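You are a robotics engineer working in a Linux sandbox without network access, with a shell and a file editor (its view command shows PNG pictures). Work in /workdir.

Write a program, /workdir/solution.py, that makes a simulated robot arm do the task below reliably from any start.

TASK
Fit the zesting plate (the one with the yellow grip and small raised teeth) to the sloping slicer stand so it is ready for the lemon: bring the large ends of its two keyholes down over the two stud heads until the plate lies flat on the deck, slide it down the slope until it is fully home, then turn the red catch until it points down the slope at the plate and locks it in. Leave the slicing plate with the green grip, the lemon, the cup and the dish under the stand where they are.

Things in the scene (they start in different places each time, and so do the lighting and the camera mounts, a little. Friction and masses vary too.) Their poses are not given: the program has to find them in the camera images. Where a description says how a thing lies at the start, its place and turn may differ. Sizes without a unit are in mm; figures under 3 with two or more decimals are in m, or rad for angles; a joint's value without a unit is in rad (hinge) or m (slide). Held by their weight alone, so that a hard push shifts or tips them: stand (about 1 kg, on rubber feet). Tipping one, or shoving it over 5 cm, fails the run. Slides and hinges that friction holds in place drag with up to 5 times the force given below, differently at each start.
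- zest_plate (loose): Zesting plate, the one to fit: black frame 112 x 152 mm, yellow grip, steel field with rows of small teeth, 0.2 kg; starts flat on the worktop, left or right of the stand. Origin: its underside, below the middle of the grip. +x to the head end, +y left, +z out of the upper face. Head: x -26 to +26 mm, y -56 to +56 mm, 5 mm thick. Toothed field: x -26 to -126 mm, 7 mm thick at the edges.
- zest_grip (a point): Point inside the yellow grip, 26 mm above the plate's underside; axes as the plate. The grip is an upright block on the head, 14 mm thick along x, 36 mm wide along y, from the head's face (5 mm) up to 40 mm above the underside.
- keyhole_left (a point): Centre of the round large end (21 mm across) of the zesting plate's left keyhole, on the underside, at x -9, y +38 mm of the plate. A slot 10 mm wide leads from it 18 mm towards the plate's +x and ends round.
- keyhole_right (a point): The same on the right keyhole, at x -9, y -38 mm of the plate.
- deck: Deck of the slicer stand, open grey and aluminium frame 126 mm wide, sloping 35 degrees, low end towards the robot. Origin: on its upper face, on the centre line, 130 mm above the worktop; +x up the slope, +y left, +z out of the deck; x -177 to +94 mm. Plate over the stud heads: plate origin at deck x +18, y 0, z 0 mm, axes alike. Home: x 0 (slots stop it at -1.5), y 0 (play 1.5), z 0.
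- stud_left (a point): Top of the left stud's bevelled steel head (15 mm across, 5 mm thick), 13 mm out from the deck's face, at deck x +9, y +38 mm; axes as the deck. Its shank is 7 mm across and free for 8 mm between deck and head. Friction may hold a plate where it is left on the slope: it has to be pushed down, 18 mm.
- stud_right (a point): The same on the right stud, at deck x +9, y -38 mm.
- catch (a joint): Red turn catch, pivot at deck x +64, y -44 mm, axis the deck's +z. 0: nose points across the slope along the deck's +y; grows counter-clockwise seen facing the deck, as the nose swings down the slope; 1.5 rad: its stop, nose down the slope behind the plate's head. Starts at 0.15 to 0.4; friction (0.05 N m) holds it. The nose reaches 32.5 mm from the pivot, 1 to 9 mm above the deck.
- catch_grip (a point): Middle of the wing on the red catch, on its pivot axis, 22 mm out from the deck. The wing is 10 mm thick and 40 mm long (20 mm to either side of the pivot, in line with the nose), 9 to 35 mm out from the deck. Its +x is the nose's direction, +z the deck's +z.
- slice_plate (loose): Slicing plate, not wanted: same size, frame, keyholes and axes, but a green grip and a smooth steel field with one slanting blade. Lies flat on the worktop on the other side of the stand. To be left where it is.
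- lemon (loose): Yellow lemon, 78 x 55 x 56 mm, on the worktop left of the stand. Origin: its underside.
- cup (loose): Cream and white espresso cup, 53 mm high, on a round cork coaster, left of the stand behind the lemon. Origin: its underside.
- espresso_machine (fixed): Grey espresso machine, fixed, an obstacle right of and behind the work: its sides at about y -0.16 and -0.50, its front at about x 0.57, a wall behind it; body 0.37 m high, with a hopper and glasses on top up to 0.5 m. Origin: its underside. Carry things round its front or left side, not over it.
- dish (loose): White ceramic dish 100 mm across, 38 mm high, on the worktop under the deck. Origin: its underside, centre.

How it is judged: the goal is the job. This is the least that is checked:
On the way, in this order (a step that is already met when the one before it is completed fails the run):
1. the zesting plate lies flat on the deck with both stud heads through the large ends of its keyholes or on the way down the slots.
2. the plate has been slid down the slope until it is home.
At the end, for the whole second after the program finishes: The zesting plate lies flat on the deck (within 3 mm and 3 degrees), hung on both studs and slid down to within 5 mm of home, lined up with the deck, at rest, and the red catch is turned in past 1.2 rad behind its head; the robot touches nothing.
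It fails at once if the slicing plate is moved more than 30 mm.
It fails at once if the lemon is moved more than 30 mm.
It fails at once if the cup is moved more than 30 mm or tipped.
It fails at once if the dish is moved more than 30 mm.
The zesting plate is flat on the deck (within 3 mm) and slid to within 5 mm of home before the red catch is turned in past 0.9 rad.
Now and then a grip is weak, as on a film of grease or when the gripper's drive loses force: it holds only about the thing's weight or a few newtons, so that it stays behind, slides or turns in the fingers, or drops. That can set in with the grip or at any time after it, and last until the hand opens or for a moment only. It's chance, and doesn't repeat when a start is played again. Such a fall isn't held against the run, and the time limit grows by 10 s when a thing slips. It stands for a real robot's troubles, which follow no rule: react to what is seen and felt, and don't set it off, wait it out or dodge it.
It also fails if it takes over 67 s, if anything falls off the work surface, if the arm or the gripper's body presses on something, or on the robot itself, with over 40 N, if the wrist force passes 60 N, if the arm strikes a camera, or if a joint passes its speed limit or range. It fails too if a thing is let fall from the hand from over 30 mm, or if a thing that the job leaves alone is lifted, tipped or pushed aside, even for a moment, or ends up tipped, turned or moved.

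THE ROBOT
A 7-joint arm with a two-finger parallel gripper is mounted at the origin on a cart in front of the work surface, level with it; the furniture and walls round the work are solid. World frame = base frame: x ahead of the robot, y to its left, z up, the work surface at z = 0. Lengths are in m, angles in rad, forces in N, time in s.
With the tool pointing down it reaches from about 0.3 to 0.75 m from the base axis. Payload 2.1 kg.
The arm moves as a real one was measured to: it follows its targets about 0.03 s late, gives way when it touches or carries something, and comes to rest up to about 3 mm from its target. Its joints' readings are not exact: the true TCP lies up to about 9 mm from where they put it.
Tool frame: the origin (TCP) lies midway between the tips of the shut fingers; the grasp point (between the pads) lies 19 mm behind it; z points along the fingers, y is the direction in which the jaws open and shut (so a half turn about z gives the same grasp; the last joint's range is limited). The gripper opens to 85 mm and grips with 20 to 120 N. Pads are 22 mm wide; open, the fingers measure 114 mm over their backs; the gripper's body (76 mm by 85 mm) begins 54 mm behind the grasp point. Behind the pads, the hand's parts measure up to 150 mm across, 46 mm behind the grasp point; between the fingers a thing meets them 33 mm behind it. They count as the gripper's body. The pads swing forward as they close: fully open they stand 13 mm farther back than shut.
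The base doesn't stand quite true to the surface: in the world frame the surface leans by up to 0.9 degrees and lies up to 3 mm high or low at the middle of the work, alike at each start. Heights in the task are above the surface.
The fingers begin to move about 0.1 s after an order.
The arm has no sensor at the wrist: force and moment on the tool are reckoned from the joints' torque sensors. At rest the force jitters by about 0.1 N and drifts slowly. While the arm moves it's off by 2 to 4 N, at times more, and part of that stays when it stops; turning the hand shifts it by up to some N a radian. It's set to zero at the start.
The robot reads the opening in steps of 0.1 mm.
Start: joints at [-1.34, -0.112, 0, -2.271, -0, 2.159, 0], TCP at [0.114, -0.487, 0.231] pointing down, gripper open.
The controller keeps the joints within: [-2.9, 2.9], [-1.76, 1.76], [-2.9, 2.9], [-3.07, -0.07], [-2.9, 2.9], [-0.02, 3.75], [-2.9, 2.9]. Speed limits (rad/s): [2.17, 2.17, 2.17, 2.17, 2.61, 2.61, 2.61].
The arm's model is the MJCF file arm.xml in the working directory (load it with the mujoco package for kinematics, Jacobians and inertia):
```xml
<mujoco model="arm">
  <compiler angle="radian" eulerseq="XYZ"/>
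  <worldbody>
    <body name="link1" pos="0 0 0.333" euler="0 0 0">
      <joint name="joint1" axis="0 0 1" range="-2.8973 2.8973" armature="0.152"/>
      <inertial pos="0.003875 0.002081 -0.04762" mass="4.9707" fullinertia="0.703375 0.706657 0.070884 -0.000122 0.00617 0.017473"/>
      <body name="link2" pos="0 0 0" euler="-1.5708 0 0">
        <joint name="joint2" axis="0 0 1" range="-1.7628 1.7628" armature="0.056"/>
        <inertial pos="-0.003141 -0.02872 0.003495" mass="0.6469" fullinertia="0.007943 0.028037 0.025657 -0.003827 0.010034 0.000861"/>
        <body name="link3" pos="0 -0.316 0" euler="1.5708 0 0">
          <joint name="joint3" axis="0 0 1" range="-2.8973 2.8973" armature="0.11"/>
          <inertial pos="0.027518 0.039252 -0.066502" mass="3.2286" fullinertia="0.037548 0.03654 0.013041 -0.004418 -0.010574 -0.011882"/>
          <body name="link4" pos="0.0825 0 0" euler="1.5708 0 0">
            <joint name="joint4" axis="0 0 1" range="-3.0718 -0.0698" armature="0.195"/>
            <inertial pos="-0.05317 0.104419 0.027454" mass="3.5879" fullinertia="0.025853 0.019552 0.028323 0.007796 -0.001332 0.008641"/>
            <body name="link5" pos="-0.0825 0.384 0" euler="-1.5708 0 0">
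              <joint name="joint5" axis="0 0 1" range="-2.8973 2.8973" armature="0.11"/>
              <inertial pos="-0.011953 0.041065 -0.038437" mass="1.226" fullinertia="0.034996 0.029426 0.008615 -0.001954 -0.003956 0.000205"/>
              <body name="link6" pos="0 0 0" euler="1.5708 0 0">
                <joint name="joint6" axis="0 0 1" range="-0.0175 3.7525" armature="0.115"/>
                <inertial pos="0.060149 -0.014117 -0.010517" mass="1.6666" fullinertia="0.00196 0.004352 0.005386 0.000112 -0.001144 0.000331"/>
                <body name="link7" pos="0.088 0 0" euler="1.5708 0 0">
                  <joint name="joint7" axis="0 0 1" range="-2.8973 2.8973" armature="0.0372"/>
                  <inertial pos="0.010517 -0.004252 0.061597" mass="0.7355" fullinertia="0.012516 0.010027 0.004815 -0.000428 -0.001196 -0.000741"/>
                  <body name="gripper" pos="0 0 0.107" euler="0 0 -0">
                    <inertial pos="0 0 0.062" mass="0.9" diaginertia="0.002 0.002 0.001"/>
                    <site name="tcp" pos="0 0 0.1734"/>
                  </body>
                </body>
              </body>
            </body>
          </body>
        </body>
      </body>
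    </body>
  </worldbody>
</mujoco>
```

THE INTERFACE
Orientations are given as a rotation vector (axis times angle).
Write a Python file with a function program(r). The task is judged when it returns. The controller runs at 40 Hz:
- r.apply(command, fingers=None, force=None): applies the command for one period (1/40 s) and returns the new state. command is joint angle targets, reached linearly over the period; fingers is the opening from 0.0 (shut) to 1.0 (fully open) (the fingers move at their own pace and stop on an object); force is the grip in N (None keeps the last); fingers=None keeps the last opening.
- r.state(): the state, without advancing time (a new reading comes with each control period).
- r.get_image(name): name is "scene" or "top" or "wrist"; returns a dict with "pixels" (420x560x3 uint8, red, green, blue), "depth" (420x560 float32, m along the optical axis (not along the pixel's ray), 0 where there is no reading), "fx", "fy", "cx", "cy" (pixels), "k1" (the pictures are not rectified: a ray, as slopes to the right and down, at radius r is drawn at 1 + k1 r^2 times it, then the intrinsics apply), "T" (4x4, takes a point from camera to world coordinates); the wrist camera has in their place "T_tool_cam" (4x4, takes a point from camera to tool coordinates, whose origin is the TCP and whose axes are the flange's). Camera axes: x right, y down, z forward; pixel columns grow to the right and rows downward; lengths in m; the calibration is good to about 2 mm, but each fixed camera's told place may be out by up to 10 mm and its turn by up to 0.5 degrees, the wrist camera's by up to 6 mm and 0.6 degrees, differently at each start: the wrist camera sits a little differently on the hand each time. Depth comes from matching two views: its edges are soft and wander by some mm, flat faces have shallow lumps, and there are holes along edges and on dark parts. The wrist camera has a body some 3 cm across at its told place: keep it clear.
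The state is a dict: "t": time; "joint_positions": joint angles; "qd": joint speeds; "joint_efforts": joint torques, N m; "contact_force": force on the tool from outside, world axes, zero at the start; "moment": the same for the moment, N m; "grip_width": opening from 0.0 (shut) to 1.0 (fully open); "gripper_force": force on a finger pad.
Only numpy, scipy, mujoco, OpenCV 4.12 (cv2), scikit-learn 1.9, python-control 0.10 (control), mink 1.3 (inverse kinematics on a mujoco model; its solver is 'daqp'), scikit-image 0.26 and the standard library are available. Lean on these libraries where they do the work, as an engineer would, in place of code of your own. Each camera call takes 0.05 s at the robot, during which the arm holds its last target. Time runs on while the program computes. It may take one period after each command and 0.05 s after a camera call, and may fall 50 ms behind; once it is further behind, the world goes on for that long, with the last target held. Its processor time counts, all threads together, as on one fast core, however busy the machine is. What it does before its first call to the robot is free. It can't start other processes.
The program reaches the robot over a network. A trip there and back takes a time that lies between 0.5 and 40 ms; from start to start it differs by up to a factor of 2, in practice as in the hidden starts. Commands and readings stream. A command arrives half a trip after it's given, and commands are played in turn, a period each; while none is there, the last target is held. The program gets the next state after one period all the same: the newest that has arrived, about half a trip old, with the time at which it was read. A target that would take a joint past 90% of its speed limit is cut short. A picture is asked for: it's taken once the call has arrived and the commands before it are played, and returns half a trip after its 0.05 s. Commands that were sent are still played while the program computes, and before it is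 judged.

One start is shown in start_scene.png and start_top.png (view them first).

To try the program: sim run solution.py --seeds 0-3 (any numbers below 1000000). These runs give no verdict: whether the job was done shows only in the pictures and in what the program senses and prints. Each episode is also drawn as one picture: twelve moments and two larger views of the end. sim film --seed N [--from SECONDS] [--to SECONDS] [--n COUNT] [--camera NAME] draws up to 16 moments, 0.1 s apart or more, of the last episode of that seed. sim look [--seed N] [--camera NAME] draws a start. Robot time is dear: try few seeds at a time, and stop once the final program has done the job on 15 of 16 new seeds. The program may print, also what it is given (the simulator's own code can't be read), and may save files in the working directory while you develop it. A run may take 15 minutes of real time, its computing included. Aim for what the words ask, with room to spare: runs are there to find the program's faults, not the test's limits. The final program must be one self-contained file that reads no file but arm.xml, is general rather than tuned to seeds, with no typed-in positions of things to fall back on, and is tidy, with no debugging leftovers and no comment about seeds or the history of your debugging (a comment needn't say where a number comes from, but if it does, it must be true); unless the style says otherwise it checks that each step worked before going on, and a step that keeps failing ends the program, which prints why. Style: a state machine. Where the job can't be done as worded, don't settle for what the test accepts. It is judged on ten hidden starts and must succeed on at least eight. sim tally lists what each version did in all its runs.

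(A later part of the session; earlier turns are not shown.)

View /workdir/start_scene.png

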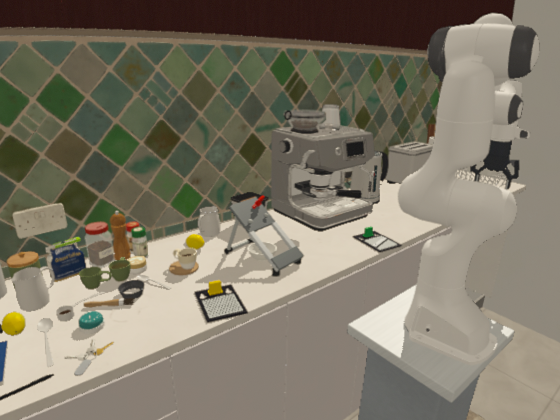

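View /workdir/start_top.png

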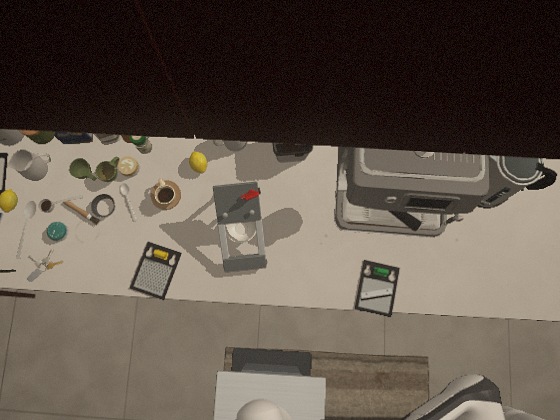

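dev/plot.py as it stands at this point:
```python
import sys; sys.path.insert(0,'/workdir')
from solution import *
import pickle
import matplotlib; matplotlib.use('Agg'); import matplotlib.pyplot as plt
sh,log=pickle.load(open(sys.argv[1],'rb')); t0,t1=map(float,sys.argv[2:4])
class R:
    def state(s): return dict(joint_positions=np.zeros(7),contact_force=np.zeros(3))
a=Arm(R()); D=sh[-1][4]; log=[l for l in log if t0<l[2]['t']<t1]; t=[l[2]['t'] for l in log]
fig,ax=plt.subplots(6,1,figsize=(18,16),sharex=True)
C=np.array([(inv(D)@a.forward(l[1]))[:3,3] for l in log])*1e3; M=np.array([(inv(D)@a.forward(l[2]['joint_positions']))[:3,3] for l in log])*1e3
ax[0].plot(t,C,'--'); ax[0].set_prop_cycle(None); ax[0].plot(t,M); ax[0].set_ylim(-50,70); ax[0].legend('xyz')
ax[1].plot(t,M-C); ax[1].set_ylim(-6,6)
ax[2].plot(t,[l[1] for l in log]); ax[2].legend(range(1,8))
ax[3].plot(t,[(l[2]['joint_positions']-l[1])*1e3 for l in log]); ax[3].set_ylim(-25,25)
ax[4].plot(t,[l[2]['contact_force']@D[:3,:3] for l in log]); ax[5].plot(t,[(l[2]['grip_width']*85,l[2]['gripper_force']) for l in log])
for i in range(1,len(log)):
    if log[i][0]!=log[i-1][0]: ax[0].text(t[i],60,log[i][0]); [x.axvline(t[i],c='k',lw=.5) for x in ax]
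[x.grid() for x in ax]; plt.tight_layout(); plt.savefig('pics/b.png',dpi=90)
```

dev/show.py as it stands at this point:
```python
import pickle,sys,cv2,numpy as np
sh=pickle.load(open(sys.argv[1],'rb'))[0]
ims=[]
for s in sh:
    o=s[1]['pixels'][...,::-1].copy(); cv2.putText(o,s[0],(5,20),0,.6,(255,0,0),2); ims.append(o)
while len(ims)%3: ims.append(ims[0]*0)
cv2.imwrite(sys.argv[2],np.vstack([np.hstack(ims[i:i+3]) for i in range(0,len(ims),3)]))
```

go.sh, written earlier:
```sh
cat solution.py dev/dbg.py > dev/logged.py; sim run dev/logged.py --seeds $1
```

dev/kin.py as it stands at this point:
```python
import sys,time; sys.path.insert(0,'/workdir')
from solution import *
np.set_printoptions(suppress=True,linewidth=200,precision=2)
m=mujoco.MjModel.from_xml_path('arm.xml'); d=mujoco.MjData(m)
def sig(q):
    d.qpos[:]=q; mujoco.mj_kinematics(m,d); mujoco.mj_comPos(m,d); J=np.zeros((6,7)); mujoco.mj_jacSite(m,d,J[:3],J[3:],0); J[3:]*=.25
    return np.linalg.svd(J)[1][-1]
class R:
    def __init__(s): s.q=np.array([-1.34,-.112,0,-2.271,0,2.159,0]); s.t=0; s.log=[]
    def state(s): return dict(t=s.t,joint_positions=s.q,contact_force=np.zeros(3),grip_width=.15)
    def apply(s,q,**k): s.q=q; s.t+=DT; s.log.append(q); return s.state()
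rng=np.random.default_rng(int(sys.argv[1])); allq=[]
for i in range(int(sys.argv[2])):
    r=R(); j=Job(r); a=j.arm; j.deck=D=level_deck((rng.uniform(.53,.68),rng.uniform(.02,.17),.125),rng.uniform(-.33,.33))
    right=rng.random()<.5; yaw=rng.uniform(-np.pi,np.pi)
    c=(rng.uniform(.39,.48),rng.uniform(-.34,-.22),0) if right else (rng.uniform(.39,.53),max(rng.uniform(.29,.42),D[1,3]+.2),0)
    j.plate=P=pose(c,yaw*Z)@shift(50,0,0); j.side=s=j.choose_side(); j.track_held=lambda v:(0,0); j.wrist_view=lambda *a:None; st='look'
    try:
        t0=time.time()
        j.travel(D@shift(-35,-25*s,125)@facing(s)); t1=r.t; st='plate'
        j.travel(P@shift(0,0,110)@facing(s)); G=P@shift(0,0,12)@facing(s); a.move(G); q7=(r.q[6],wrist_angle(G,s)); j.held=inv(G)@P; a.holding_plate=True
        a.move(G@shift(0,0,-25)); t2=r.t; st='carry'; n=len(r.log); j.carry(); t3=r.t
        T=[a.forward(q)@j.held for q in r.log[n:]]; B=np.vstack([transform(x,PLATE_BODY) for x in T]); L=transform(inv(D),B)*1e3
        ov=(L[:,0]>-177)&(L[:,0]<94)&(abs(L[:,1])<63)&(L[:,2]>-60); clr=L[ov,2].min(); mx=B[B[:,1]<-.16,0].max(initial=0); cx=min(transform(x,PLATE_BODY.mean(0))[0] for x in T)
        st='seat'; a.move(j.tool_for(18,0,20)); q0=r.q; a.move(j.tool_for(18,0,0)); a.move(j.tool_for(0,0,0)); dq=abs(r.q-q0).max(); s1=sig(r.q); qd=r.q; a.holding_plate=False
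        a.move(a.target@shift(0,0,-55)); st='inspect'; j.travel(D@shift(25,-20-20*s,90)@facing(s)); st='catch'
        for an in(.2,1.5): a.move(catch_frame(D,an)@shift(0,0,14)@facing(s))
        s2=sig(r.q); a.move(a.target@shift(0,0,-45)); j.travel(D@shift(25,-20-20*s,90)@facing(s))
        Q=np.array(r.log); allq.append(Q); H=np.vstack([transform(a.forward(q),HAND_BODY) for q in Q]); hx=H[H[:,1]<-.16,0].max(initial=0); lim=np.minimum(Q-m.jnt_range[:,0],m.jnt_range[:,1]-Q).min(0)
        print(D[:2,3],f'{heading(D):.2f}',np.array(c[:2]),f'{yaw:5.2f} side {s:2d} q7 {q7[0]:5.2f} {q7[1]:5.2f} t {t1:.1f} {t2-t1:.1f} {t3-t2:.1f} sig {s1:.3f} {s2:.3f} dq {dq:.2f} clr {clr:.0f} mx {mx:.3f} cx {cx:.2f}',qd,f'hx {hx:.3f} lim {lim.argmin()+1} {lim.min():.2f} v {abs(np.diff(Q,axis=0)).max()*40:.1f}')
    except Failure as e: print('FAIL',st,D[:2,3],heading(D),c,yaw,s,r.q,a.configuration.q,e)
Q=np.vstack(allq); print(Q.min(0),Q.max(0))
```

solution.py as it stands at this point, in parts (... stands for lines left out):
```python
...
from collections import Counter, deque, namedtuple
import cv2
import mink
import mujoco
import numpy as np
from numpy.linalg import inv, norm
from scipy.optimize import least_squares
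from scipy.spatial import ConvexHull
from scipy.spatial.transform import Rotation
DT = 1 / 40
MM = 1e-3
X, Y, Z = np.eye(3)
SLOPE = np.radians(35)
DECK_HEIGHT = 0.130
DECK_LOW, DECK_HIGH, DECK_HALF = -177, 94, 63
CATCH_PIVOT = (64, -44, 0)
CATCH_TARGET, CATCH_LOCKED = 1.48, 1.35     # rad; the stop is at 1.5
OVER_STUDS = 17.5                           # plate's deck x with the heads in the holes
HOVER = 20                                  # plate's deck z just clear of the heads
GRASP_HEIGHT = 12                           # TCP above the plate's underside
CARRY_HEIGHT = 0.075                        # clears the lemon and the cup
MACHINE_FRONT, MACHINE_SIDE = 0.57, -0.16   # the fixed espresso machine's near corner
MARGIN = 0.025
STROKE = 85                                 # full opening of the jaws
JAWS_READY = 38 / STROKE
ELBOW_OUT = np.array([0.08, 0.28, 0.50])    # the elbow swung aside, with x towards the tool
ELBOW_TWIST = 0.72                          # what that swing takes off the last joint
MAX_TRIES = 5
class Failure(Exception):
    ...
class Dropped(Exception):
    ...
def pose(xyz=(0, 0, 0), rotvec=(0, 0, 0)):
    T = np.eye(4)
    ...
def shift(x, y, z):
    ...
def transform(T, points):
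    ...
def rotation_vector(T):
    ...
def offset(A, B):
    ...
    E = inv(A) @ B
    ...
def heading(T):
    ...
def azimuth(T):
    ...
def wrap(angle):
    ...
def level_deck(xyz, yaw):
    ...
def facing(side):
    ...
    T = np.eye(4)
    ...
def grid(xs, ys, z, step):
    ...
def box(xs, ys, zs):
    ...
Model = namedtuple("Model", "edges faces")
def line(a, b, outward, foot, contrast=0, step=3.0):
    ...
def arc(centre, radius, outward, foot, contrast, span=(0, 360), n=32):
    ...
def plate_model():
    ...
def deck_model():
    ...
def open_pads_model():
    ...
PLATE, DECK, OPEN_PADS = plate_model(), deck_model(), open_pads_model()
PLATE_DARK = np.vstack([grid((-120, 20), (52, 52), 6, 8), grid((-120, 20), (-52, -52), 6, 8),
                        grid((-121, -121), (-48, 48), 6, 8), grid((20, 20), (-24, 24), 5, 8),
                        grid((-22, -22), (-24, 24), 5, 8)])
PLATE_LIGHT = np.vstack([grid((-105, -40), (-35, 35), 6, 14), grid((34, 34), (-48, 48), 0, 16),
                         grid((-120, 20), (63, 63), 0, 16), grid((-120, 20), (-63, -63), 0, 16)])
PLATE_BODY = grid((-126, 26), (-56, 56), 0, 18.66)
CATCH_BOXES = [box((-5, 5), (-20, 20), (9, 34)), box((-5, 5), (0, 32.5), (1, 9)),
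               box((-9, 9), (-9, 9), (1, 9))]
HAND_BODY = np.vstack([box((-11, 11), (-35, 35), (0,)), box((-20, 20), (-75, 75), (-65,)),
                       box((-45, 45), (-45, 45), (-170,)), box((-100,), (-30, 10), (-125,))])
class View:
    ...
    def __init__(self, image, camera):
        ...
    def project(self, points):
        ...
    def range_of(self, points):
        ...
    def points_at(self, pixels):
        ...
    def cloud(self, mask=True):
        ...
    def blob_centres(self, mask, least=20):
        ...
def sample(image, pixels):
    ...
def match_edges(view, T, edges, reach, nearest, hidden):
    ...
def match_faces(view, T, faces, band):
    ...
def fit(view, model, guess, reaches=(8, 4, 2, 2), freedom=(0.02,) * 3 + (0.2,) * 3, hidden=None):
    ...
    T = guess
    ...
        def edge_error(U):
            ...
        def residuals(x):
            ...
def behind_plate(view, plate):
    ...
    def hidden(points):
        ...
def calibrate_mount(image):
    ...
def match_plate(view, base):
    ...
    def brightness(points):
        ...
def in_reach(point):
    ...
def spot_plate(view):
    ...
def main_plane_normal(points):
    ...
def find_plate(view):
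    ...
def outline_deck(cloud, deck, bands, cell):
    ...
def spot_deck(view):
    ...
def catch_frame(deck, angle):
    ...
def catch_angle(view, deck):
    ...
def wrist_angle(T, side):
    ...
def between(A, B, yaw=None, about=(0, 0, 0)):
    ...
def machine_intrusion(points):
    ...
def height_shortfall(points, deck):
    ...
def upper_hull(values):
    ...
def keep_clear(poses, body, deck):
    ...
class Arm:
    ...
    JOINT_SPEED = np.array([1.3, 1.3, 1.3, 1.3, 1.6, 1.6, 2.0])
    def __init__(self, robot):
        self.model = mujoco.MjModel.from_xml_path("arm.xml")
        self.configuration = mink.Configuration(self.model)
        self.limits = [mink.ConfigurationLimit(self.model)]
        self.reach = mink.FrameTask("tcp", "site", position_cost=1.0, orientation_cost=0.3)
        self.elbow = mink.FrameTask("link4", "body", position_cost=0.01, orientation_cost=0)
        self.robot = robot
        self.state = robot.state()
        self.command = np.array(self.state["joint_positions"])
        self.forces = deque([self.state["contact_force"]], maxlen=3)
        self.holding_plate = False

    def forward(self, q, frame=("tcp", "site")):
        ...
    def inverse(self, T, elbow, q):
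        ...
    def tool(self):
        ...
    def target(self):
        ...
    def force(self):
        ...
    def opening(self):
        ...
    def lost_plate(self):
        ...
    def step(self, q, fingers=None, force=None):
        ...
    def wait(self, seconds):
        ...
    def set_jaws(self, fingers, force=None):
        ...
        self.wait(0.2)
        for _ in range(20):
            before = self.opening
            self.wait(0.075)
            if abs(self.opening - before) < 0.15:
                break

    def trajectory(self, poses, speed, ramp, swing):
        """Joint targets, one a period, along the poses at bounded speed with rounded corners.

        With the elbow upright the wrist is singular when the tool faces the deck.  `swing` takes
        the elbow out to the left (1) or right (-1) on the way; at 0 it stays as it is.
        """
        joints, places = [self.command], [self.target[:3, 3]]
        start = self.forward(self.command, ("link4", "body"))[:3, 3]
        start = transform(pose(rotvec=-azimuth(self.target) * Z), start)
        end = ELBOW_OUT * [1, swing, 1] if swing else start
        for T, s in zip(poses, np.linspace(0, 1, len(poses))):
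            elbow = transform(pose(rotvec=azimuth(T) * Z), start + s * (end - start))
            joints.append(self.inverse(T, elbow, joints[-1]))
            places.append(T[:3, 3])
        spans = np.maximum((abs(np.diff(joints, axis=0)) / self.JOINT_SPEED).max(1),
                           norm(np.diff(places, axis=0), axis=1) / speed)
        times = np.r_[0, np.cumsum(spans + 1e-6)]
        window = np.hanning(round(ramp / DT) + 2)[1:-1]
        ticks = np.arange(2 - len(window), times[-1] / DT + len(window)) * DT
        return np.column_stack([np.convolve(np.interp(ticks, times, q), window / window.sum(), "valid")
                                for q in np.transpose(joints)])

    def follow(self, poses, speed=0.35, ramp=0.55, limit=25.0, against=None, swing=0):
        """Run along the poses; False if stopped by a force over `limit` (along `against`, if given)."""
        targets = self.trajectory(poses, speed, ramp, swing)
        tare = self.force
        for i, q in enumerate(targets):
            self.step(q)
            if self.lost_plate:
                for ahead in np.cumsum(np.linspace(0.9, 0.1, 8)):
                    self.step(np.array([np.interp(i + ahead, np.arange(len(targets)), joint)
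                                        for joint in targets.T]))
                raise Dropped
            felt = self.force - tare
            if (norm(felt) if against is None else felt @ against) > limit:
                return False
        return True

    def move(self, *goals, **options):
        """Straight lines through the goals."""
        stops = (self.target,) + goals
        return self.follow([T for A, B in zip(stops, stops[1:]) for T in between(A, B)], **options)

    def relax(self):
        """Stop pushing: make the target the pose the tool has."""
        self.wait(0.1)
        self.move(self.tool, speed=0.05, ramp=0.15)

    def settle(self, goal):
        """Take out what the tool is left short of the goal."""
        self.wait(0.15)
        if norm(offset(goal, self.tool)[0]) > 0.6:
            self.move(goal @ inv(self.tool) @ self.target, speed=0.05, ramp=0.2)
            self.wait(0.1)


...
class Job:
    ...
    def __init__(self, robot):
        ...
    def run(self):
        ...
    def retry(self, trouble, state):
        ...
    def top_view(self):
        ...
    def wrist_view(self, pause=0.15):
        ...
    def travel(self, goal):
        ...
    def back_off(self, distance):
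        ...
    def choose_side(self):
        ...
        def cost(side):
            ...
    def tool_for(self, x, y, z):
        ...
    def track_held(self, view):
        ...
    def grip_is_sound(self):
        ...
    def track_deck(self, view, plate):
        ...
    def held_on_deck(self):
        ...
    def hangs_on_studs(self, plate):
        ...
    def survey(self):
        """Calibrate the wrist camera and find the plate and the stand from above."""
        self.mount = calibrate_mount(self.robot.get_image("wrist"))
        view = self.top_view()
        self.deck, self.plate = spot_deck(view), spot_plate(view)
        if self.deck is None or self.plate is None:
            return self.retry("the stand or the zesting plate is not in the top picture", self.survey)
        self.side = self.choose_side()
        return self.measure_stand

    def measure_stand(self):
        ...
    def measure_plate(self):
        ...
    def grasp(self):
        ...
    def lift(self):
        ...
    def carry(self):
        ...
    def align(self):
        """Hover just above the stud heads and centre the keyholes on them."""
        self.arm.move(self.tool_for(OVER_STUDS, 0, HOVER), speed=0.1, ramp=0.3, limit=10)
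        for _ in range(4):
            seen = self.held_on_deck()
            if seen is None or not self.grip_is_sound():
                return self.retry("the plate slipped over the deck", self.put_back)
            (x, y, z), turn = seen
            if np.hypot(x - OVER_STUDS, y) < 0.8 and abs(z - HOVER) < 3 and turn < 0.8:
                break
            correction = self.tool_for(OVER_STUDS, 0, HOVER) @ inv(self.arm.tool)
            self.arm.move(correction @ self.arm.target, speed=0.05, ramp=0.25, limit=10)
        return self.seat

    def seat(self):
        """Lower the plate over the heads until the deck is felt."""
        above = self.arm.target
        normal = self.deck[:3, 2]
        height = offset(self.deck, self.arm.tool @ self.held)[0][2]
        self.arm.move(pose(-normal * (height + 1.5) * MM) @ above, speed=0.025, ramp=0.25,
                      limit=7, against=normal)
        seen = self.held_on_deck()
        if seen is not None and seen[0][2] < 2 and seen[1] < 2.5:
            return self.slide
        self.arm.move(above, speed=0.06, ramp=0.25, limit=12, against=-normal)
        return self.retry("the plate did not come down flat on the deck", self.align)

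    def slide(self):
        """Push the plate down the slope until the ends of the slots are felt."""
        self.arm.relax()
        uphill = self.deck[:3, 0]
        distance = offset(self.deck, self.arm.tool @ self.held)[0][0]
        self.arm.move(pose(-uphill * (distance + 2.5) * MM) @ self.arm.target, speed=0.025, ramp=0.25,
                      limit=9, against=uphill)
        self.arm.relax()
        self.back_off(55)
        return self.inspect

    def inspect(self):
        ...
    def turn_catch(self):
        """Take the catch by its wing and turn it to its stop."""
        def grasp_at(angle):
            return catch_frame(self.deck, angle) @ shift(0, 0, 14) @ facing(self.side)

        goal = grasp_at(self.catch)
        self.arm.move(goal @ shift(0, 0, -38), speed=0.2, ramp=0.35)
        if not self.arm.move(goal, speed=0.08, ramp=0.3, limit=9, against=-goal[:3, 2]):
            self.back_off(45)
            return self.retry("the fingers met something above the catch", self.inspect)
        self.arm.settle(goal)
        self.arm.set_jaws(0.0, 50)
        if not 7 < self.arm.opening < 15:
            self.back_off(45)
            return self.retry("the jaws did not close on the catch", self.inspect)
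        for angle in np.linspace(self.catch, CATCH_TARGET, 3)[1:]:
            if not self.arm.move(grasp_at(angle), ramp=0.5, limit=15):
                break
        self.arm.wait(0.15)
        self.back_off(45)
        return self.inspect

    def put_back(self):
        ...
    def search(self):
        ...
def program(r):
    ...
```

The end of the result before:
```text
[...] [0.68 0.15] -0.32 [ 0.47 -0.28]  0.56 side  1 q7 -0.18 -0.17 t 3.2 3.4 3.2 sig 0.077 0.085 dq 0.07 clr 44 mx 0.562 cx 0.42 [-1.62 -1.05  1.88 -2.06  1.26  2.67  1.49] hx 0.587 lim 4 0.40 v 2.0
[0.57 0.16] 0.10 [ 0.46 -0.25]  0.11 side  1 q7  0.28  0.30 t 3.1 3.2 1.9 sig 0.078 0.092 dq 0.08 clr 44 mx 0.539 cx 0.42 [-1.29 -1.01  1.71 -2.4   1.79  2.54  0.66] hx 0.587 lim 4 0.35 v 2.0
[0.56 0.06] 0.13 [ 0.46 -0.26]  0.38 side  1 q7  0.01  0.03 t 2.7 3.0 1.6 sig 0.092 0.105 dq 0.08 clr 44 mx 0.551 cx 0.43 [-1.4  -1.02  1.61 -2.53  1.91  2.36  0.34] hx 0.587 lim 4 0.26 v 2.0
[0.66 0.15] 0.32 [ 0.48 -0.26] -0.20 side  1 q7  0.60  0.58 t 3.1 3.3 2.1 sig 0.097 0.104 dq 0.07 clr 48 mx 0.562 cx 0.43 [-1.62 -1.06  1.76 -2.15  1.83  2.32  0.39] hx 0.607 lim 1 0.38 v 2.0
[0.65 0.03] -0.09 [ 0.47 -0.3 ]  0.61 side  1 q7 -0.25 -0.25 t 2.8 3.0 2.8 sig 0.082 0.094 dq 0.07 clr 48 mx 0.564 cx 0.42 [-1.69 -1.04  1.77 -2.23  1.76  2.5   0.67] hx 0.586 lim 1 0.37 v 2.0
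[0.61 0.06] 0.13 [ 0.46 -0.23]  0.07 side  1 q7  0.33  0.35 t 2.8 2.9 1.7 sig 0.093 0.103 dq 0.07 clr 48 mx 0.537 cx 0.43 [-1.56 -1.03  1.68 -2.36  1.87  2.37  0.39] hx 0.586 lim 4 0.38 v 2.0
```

```bash
cd /workdir; python - <<'E'
s=open('solution.py').read()
def rep(a,b):
    global s
    assert a in s,a
    s=s.replace(a,b)
rep("mink.ConfigurationLimit(self.model)]","mink.ConfigurationLimit(self.model, min_distance_from_limits=0.08)]")
rep('''    def relax(self):''','''    def aimed_at(self, goal):
        """The target that brings the tool to the goal if it goes on sagging as it does now."""
        return goal @ inv(self.tool) @ self.target

    def relax(self):''')
rep("self.move(goal @ inv(self.tool) @ self.target, speed=0.05, ramp=0.2)","self.move(self.aimed_at(goal), speed=0.05, ramp=0.3)")
rep("self.arm.move(self.tool_for(OVER_STUDS, 0, HOVER), speed=0.1, ramp=0.3, limit=10)","self.arm.move(self.arm.aimed_at(self.tool_for(OVER_STUDS, 0, HOVER)), speed=0.08, ramp=0.4, limit=10)")
rep('''            correction = self.tool_for(OVER_STUDS, 0, HOVER) @ inv(self.arm.tool)
            self.arm.move(correction @ self.arm.target, speed=0.05, ramp=0.25, limit=10)
''','''            self.arm.move(self.arm.aimed_at(self.tool_for(OVER_STUDS, 0, HOVER)), speed=0.05, ramp=0.35,
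                          limit=10)
''')
rep("y) < 0.8 and","y) < 1.0 and")
rep("(height + 1.5) * MM) @ above, speed=0.025, ramp=0.25,\n                      limit=7","(height + 4) * MM) @ above, speed=0.025, ramp=0.35,\n                      limit=7")
rep("(distance + 2.5) * MM) @ self.arm.target, speed=0.025, ramp=0.25,\n                      limit=9","(distance + 7) * MM) @ self.arm.target, speed=0.025, ramp=0.35,\n                      limit=8")
open('solution.py','w').write(s)
E
OMP_NUM_THREADS=1 python dev/kin.py 2 200 | grep -E "FAIL|^\[-"; sh dev/go.sh 0-2
```

```text
FAIL carry [0.59 0.15] 0.1268138324807661 (0.48556311042438827, 0.40647659664078883, 0) -2.1284392289068954 -1 [ 2.71 -1.01 -1.93 -2.   -1.14  2.09  1.91] [ 2.8  -1.43 -1.61 -1.59 -1.43  1.62 -0.39] the tool cannot reach [0.54 0.41 0.09] at the turn it needs
FAIL carry [0.64 0.04] -0.26033579769414905 (0.5002907598943833, 0.4198287440053732, 0) -1.5228651368609605 -1 [ 2.78 -1.05 -1.97 -1.85 -1.12  2.05  1.22] [ 2.8  -1.41 -1.63 -1.56 -1.41  1.64 -0.03] the tool cannot reach [0.55 0.41 0.09] at the turn it needs
[-2.73 -1.23 -2.03 -2.88 -1.92  1.51 -2.63] [ 2.82 -0.11  2.1  -1.45  1.93  2.74  2.5 ]
seed 0: ran (25.5 s, 0.31 s of it while the program computed)
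  peaks (forces smoothed over 0.04 s; joint_speed as a share of its limit): {'wrist_N': 5.66, 'joint_speed': 0.79}
  printed:
    [0.0] survey
    [0.0] measure_stand side 1 plate [ 452.4 -285.8    0.    12.     0.     0. ] deck [616.8 154.9 130.  -13.6 -35.    0. ]
    [3.7] measure_plate
    [5.8] grasp side 1 plate [ 449.3 -283.5   -8.7   12.4   -0.5    0.5] deck [609.2 149.4 122.8 -13.9 -34.4   0.8]
    [7.8] lift held [ 0.1 -0.6 10.  -0.3  0.  -0.1] w 12.8
    [8.5] carry held [ 0.2 -0.7 10.  -0.3 -0.  -0. ] w 12.8
    [10.8] align held [ 0.3 -0.5 10.  -0.2 -0.1 -0. ] w 12.8
        on deck (array([15.6, -0.4, 17.8]), 0.26) deck moved [ 1.9  1.4  2.4 -0.1] shares [0.73, 0.83]
        on deck (array([17.9, -0.3, 19.7]), 0.21) deck moved [ 0.   0.2 -0.   0. ] shares [0.73, 0.8]
    [12.3] seat
        on deck (array([16.9, -1.1,  0.3]), 0.33) deck moved [0.6 0.2 0.2 0. ] shares [0.72, 0.83]
    [13.6] slide
    [16.4] inspect
    [17.3] turn_catch catch 0.28 plate (array([-0.76, -0.66,  0.47]), np.float64(0.496596006623617))
    [22.6] inspect
    Done: plate -0.8 mm from home, catch at 1.49 rad.
    shares [0.89, 0.88, 0.96, 0.75, 0.76, 0.75, 0.73, 0.83, 0.73, 0.8, 0.72, 0.83, 0.96, 0.9, 0.97, 0.9]
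    /workdir/data/run_87370979323.pkl
seed 1: ran (24.81 s, 0.33 s of it while the program computed)
  peaks (forces smoothed over 0.04 s; joint_speed as a share of its limit): {'wrist_N': 7.31, 'joint_speed': 0.79}
  printed:
    [0.0] survey
    [0.0] measure_stand side 1 plate [442.6 377.8   0.   -8.    0.    0. ] deck [620.2  81.3 130.   14.3 -35.    0. ]
    [3.4] measure_plate
    [5.2] grasp side 1 plate [445.8 368.5  -2.5  -5.5  -0.1   0.6] deck [628.5  68.8 124.8  12.6 -35.4   1.2]
    [7.3] lift held [ 0.2 -0.6 10.6 -0.2 -0.1 -0. ] w 12.8
    [8.0] carry held [ 0.2 -0.6 10.6 -0.2 -0.2 -0. ] w 12.8
    [9.9] align held [ 0.3 -0.7 10.5 -0.2 -0.1 -0. ] w 12.8
        on deck (array([16.6, -1.2, 19.1]), 0.22) deck moved [0.6 0.1 1.  0.1] shares [0.8, 0.88]
        on deck (array([17.5,  0.4, 19.6]), 0.14) deck moved [ 0.1 -0.1 -0.   0. ] shares [0.77, 0.83]
    [11.4] seat
        on deck (array([17.3, -0.4,  0.3]), 0.66) deck moved [0.1 0.2 0.1 0. ] shares [0.82, 0.76]
    [12.7] slide
    [15.7] inspect
    [16.7] turn_catch catch 0.28 plate (array([-0.6 , -0.38,  0.43]), np.float64(0.8026363900899081))
    [21.9] inspect
    Done: plate -0.7 mm from home, catch at 1.47 rad.
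    shares [0.92, 0.79, 0.96, 0.79, 0.77, 0.72, 0.8, 0.88, 0.77, 0.83, 0.82, 0.76, 0.95, 0.84, 0.96, 0.8]
    /workdir/data/run_86243869600.pkl
seed 2: ran (27.09 s, 0.33 s of it while the program computed)
  peaks (forces smoothed over 0.04 s; joint_speed as a share of its limit): {'wrist_N': 7.05, 'joint_speed': 0.8}
  printed:
    [0.0] survey
    [0.0] measure_stand side 1 plate [ 426.8 -297.4    0.   156.     0.     0. ] deck [653.2  84.3 130.  -11.3 -35.    0. ]
    [3.5] measure_plate
    [6.1] grasp side 1 plate [ 416.4 -295.2   -8.9  156.8   -0.3   -1.1] deck [651.5  78.  125.1 -12.8 -35.4   2. ]
    [8.1] lift held [-0.2  0.6 10.7  0.   0.1  0.5] w 12.8
    [8.7] carry held [-0.2  0.6 10.8  0.   0.2  0.3] w 12.8
    [13.0] align held [ 0.1  0.5 10.8  0.1  0.1  0.4] w 12.8
        on deck (array([17. , -0.1, 18.5]), 0.25) deck moved [0.6 0.8 1.2 0.2] shares [0.87, 0.78]
    [13.9] seat
        on deck (array([16.7, -0.6,  0.6]), 0.72) deck moved [0.  0.1 0.1 0.1] shares [0.84, 0.71]
    [15.1] slide
    [18.0] inspect
    [18.9] turn_catch catch 0.21 plate (array([-0.37, -0.5 ,  0.59]), np.float64(0.6685113226037577))
    [24.2] inspect
    Done: plate -0.4 mm from home, catch at 1.46 rad.
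    shares [0.84, 0.76, 0.97, 0.82, 0.76, 0.8, 0.87, 0.78, 0.84, 0.71, 0.98, 0.79, 0.96, 0.81]
    /workdir/data/run_88597873510.pkl
seed 0 drawn, picture: /workdir/pics/film_15_0.png
seed 1 drawn, picture: /workdir/pics/film_15_1.png
seed 2 drawn, picture: /workdir/pics/film_15_2.png
3 run
```

View /workdir/pics/film_15_2.png

```bash
cd /workdir; python dev/plot.py data/run_86243869600.pkl 9 24; python dev/show.py data/run_88597873510.pkl pics/a.png
```

View /workdir/pics/b.png

View /workdir/pics/a.png

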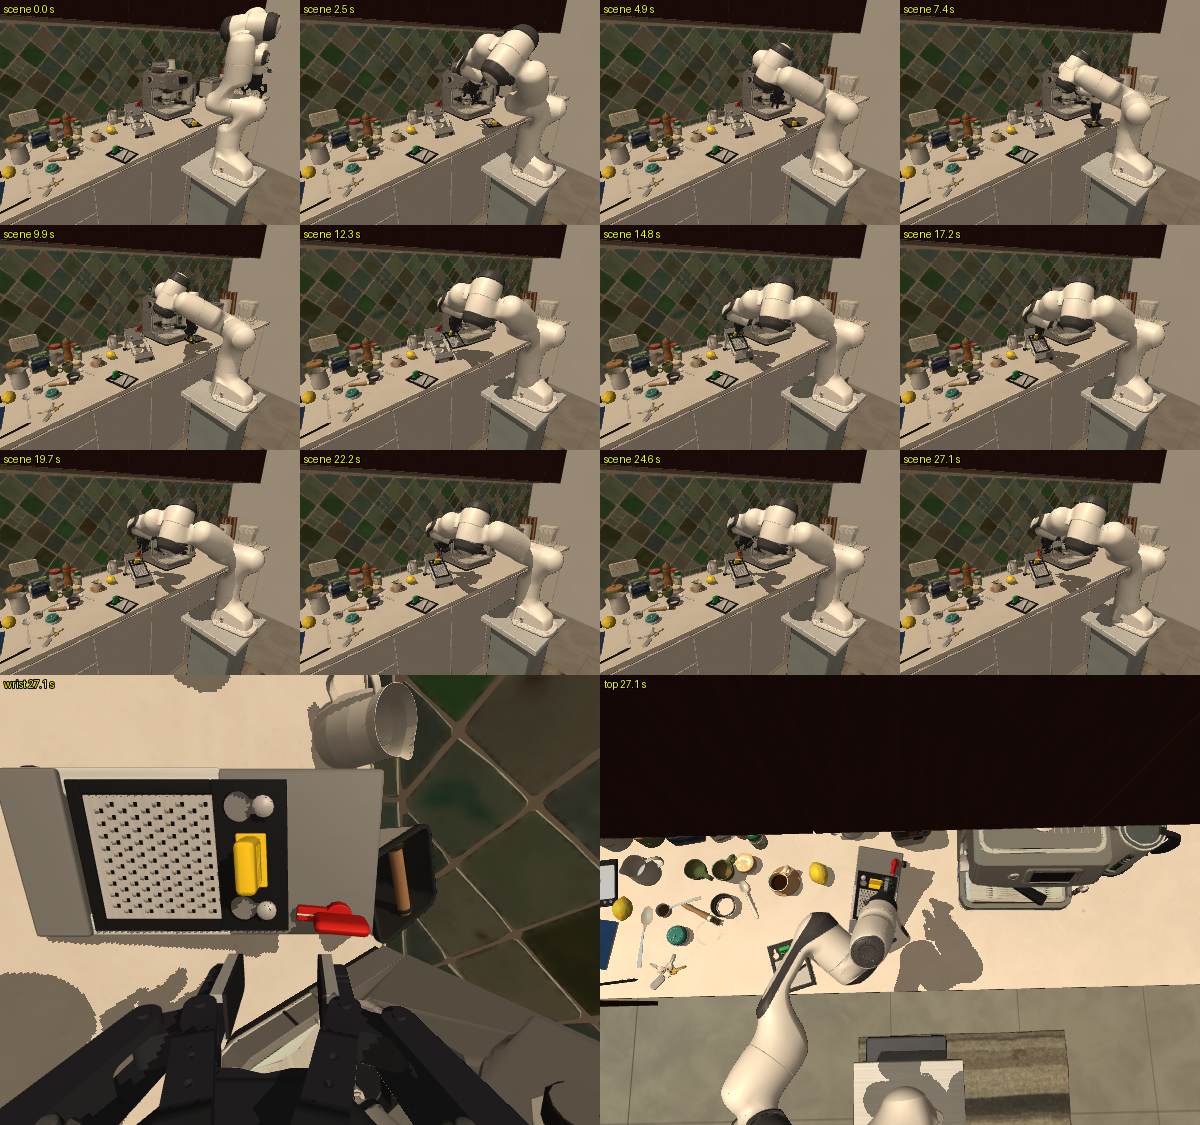

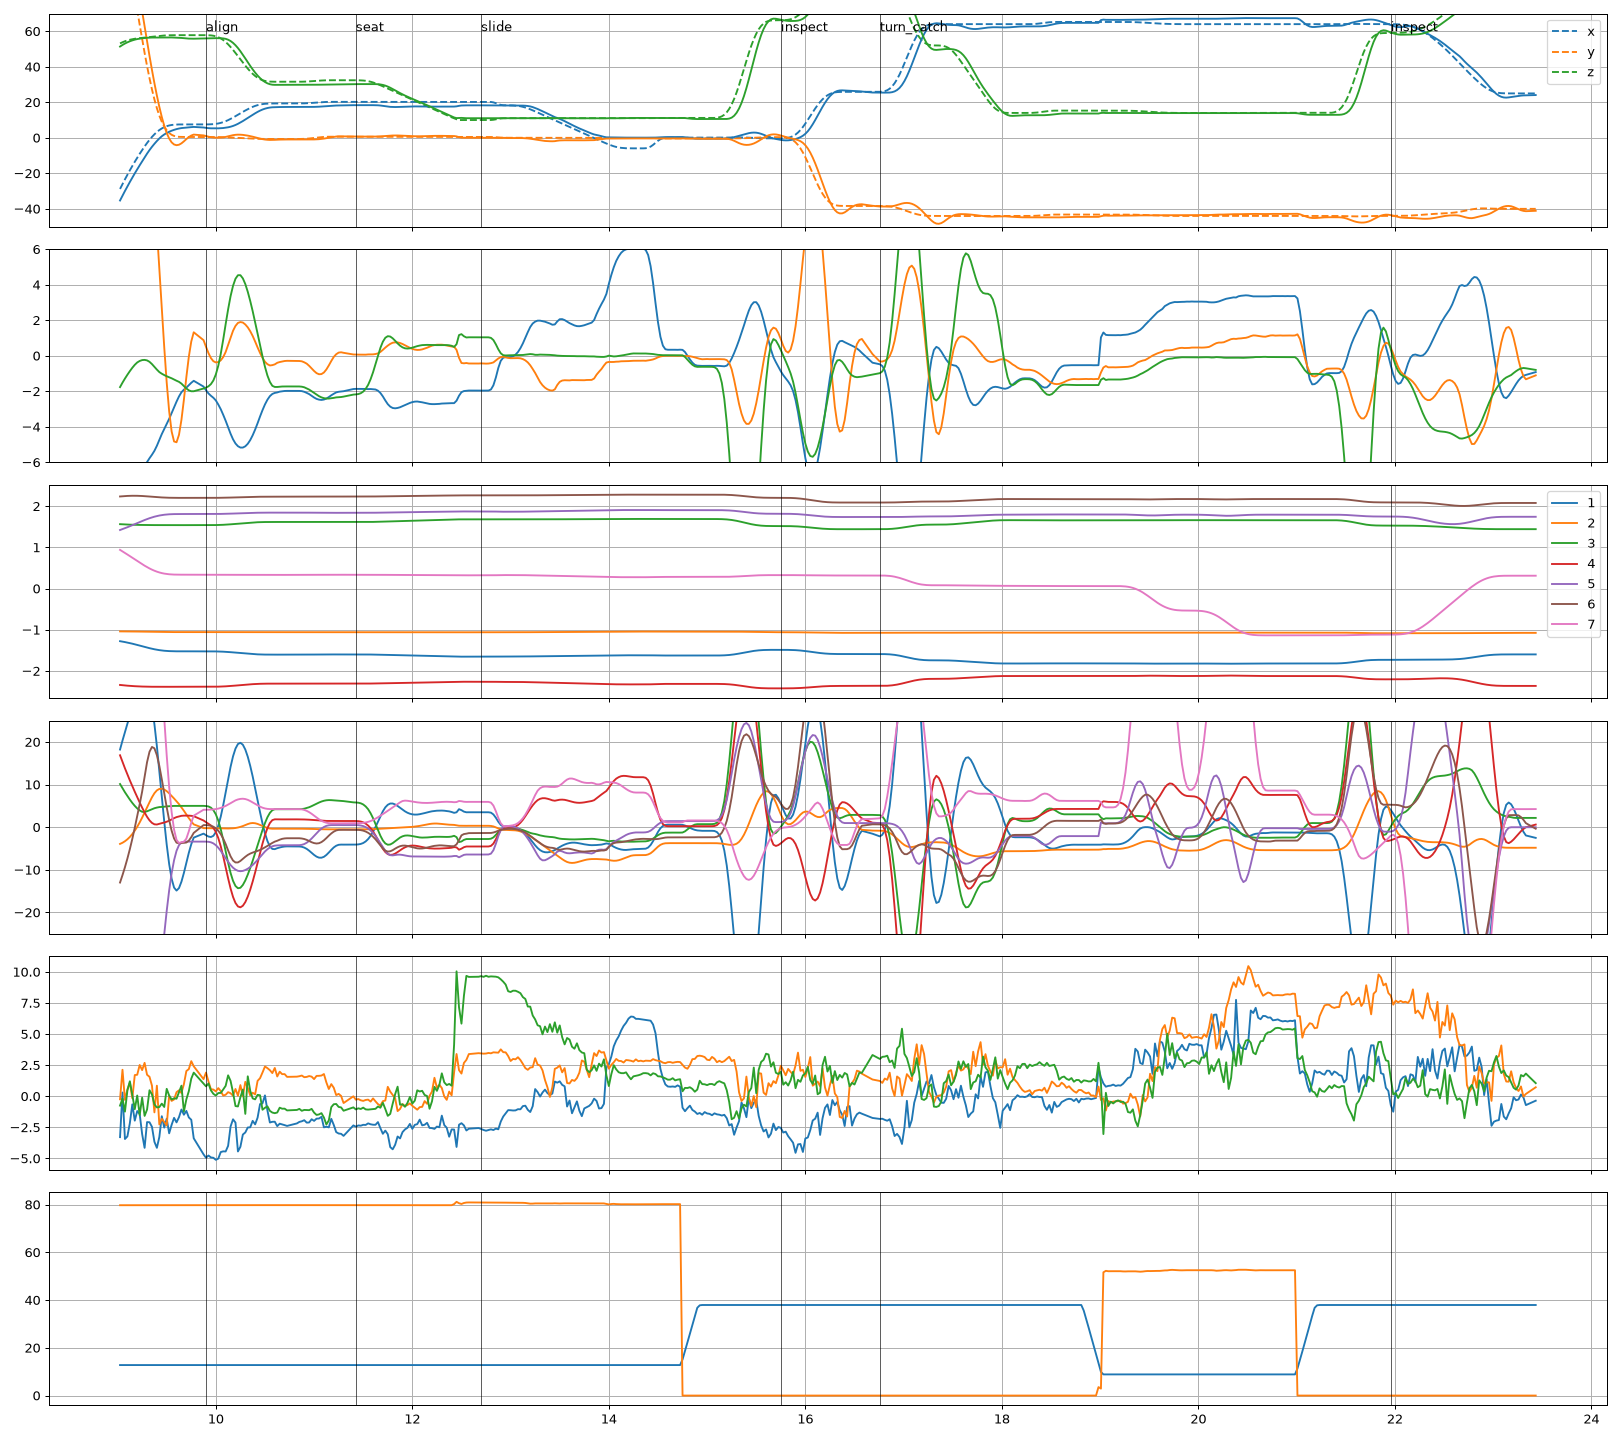

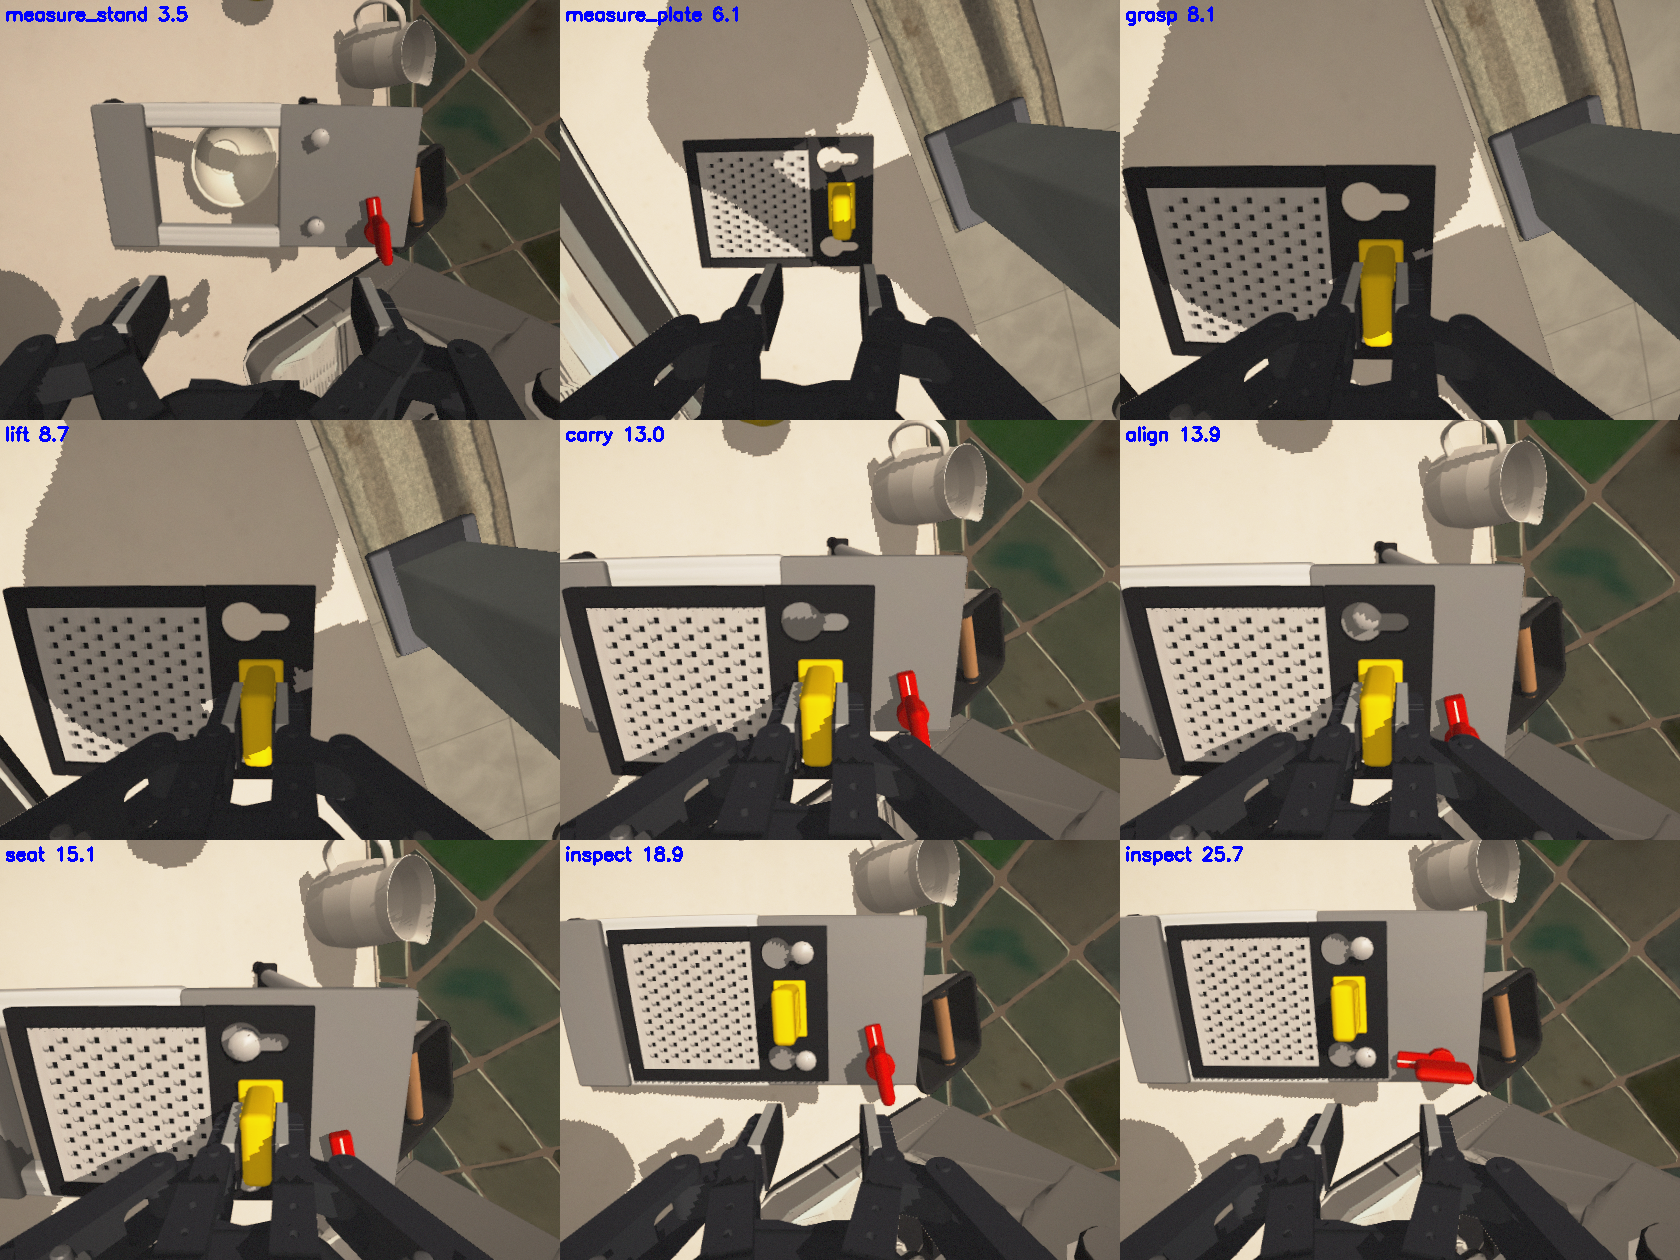

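```bash
cd /workdir; python - <<'E'
s=open('solution.py').read()
def rep(a,b):
    global s
    assert a in s,a
    s=s.replace(a,b)
a=s.index('    def trajectory('); b=s.index('        tare = self.force')
s=s[:a]+'''    def solve(self, poses, swing):
        """Joints for each of the poses, continuous from the present target.

        With the elbow upright the wrist is singular when the tool faces the deck.  `swing` takes
        the elbow out to the left (1) or right (-1) on the way; at 0 it stays as it is.
        """
        start = self.forward(self.command, ("link4", "body"))[:3, 3]
        start = transform(pose(rotvec=-azimuth(self.target) * Z), start)
        end = ELBOW_OUT * [1, swing, 1] if swing else start
        joints = [self.command]
        for T, s in zip(poses, np.linspace(0, 1, len(poses))):
            elbow = transform(pose(rotvec=azimuth(T) * Z), start + s * (end - start))
            joints.append(self.inverse(T, elbow, joints[-1]))
        return joints

    def timed(self, joints, speed, ramp):
        """Targets, one a period, through the joints at bounded speed with rounded corners."""
        places = [self.forward(q)[:3, 3] for q in joints]
        spans = np.maximum((abs(np.diff(joints, axis=0)) / self.JOINT_SPEED).max(1),
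                           norm(np.diff(places, axis=0), axis=1) / speed)
        times = np.r_[0, np.cumsum(spans + 1e-6)]
        window = np.hanning(round(ramp / DT) + 2)[1:-1]
        ticks = np.arange(2 - len(window), times[-1] / DT + len(window)) * DT
        return np.column_stack([np.convolve(np.interp(ticks, times, q), window / window.sum(), "valid")
                                for q in np.transpose(joints)])

    def lean_forward(self):
        """Tip the upper arm forward, the branch on which the elbow has room to swing both ways."""
        lean = max(0.2 - self.command[1], 0) * np.array([0, 1, 0, 1, 0, 0, 0])
        for q in self.timed([self.command, self.command + lean], 0.35, 0.45):
            self.step(q)

    def follow(self, poses, speed=0.35, ramp=0.55, limit=25.0, against=None, swing=0):
        """Run along the poses; False if stopped by a force over `limit` (along `against`, if given)."""
        targets = self.timed(self.solve(poses, swing), speed, ramp)
'''+s[b:]
rep('''        self.side = self.choose_side()
        return self.measure_stand
''','''        self.side = self.choose_side()
        self.arm.lean_forward()
        return self.measure_stand
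''')
rep('''        for angle in np.linspace(self.catch, CATCH_TARGET, 3)[1:]:
            if not self.arm.move(grasp_at(angle), ramp=0.5, limit=15):
                break
''','''        self.arm.move(self.arm.target @ inv(goal) @ grasp_at(CATCH_TARGET), ramp=0.8, limit=20)
''')
open('solution.py','w').write(s)
s=open('dev/kin.py').read()
rep("        t0=time.time()\n","        t0=time.time(); a.lean_forward()\n")
rep("        Q=np.array(r.log);","        n2=len(r.log); j.side=-s; st='switch'; j.travel(D@shift(-35,25*s,125)@facing(-s)); j.travel(D@shift(0,0,60)@facing(-s)); sw=(len(r.log)-n2)/40; assert r.q[1]>0,r.q\n        Q=np.array(r.log);")
rep("f'hx","f'sw {sw} hx")
open('dev/kin.py','w').write(s)
E
OMP_NUM_THREADS=1 python dev/kin.py 2 300 > /tmp/k.txt; grep -c FAIL /tmp/k.txt; grep FAIL /tmp/k.txt | head; tail -8 /tmp/k.txt
```

```text
0
[0.57 0.06] 0.21 [ 0.46 -0.32]  0.63 side  1 q7 -0.31 -0.30 t 4.5 3.0 1.8 sig 0.097 0.108 dq 0.08 clr 47 mx 0.548 cx 0.43 [ 1.7   1.03 -1.53 -2.49  1.91  2.3   0.28] sw 4.275 hx 0.569 lim 1 0.08 v 2.0
[0.54 0.06] 0.10 [0.45 0.38] -2.20 side -1 q7  2.05  2.02 t 4.5 3.3 3.5 sig 0.090 0.093 dq 0.09 clr 42 mx 0.000 cx 0.45 [-1.6   1.02  1.56 -2.59 -1.91  2.38 -0.37] sw 4.0 hx 0.461 lim 1 0.08 v 2.0
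Traceback (most recent call last):
  File "/workdir/dev/kin.py", line 29, in <module>
    n2=len(r.log); j.side=-s; st='switch'; j.travel(D@shift(-35,25*s,125)@facing(-s)); j.travel(D@shift(0,0,60)@facing(-s)); sw=(len(r.log)-n2)/40; assert r.q[1]>0,r.q
                                                                                                                                                           ^^^^^^^^
AssertionError: [ 1.64 -1.03 -1.55 -2.48 -1.72  2.44 -0.65]
```

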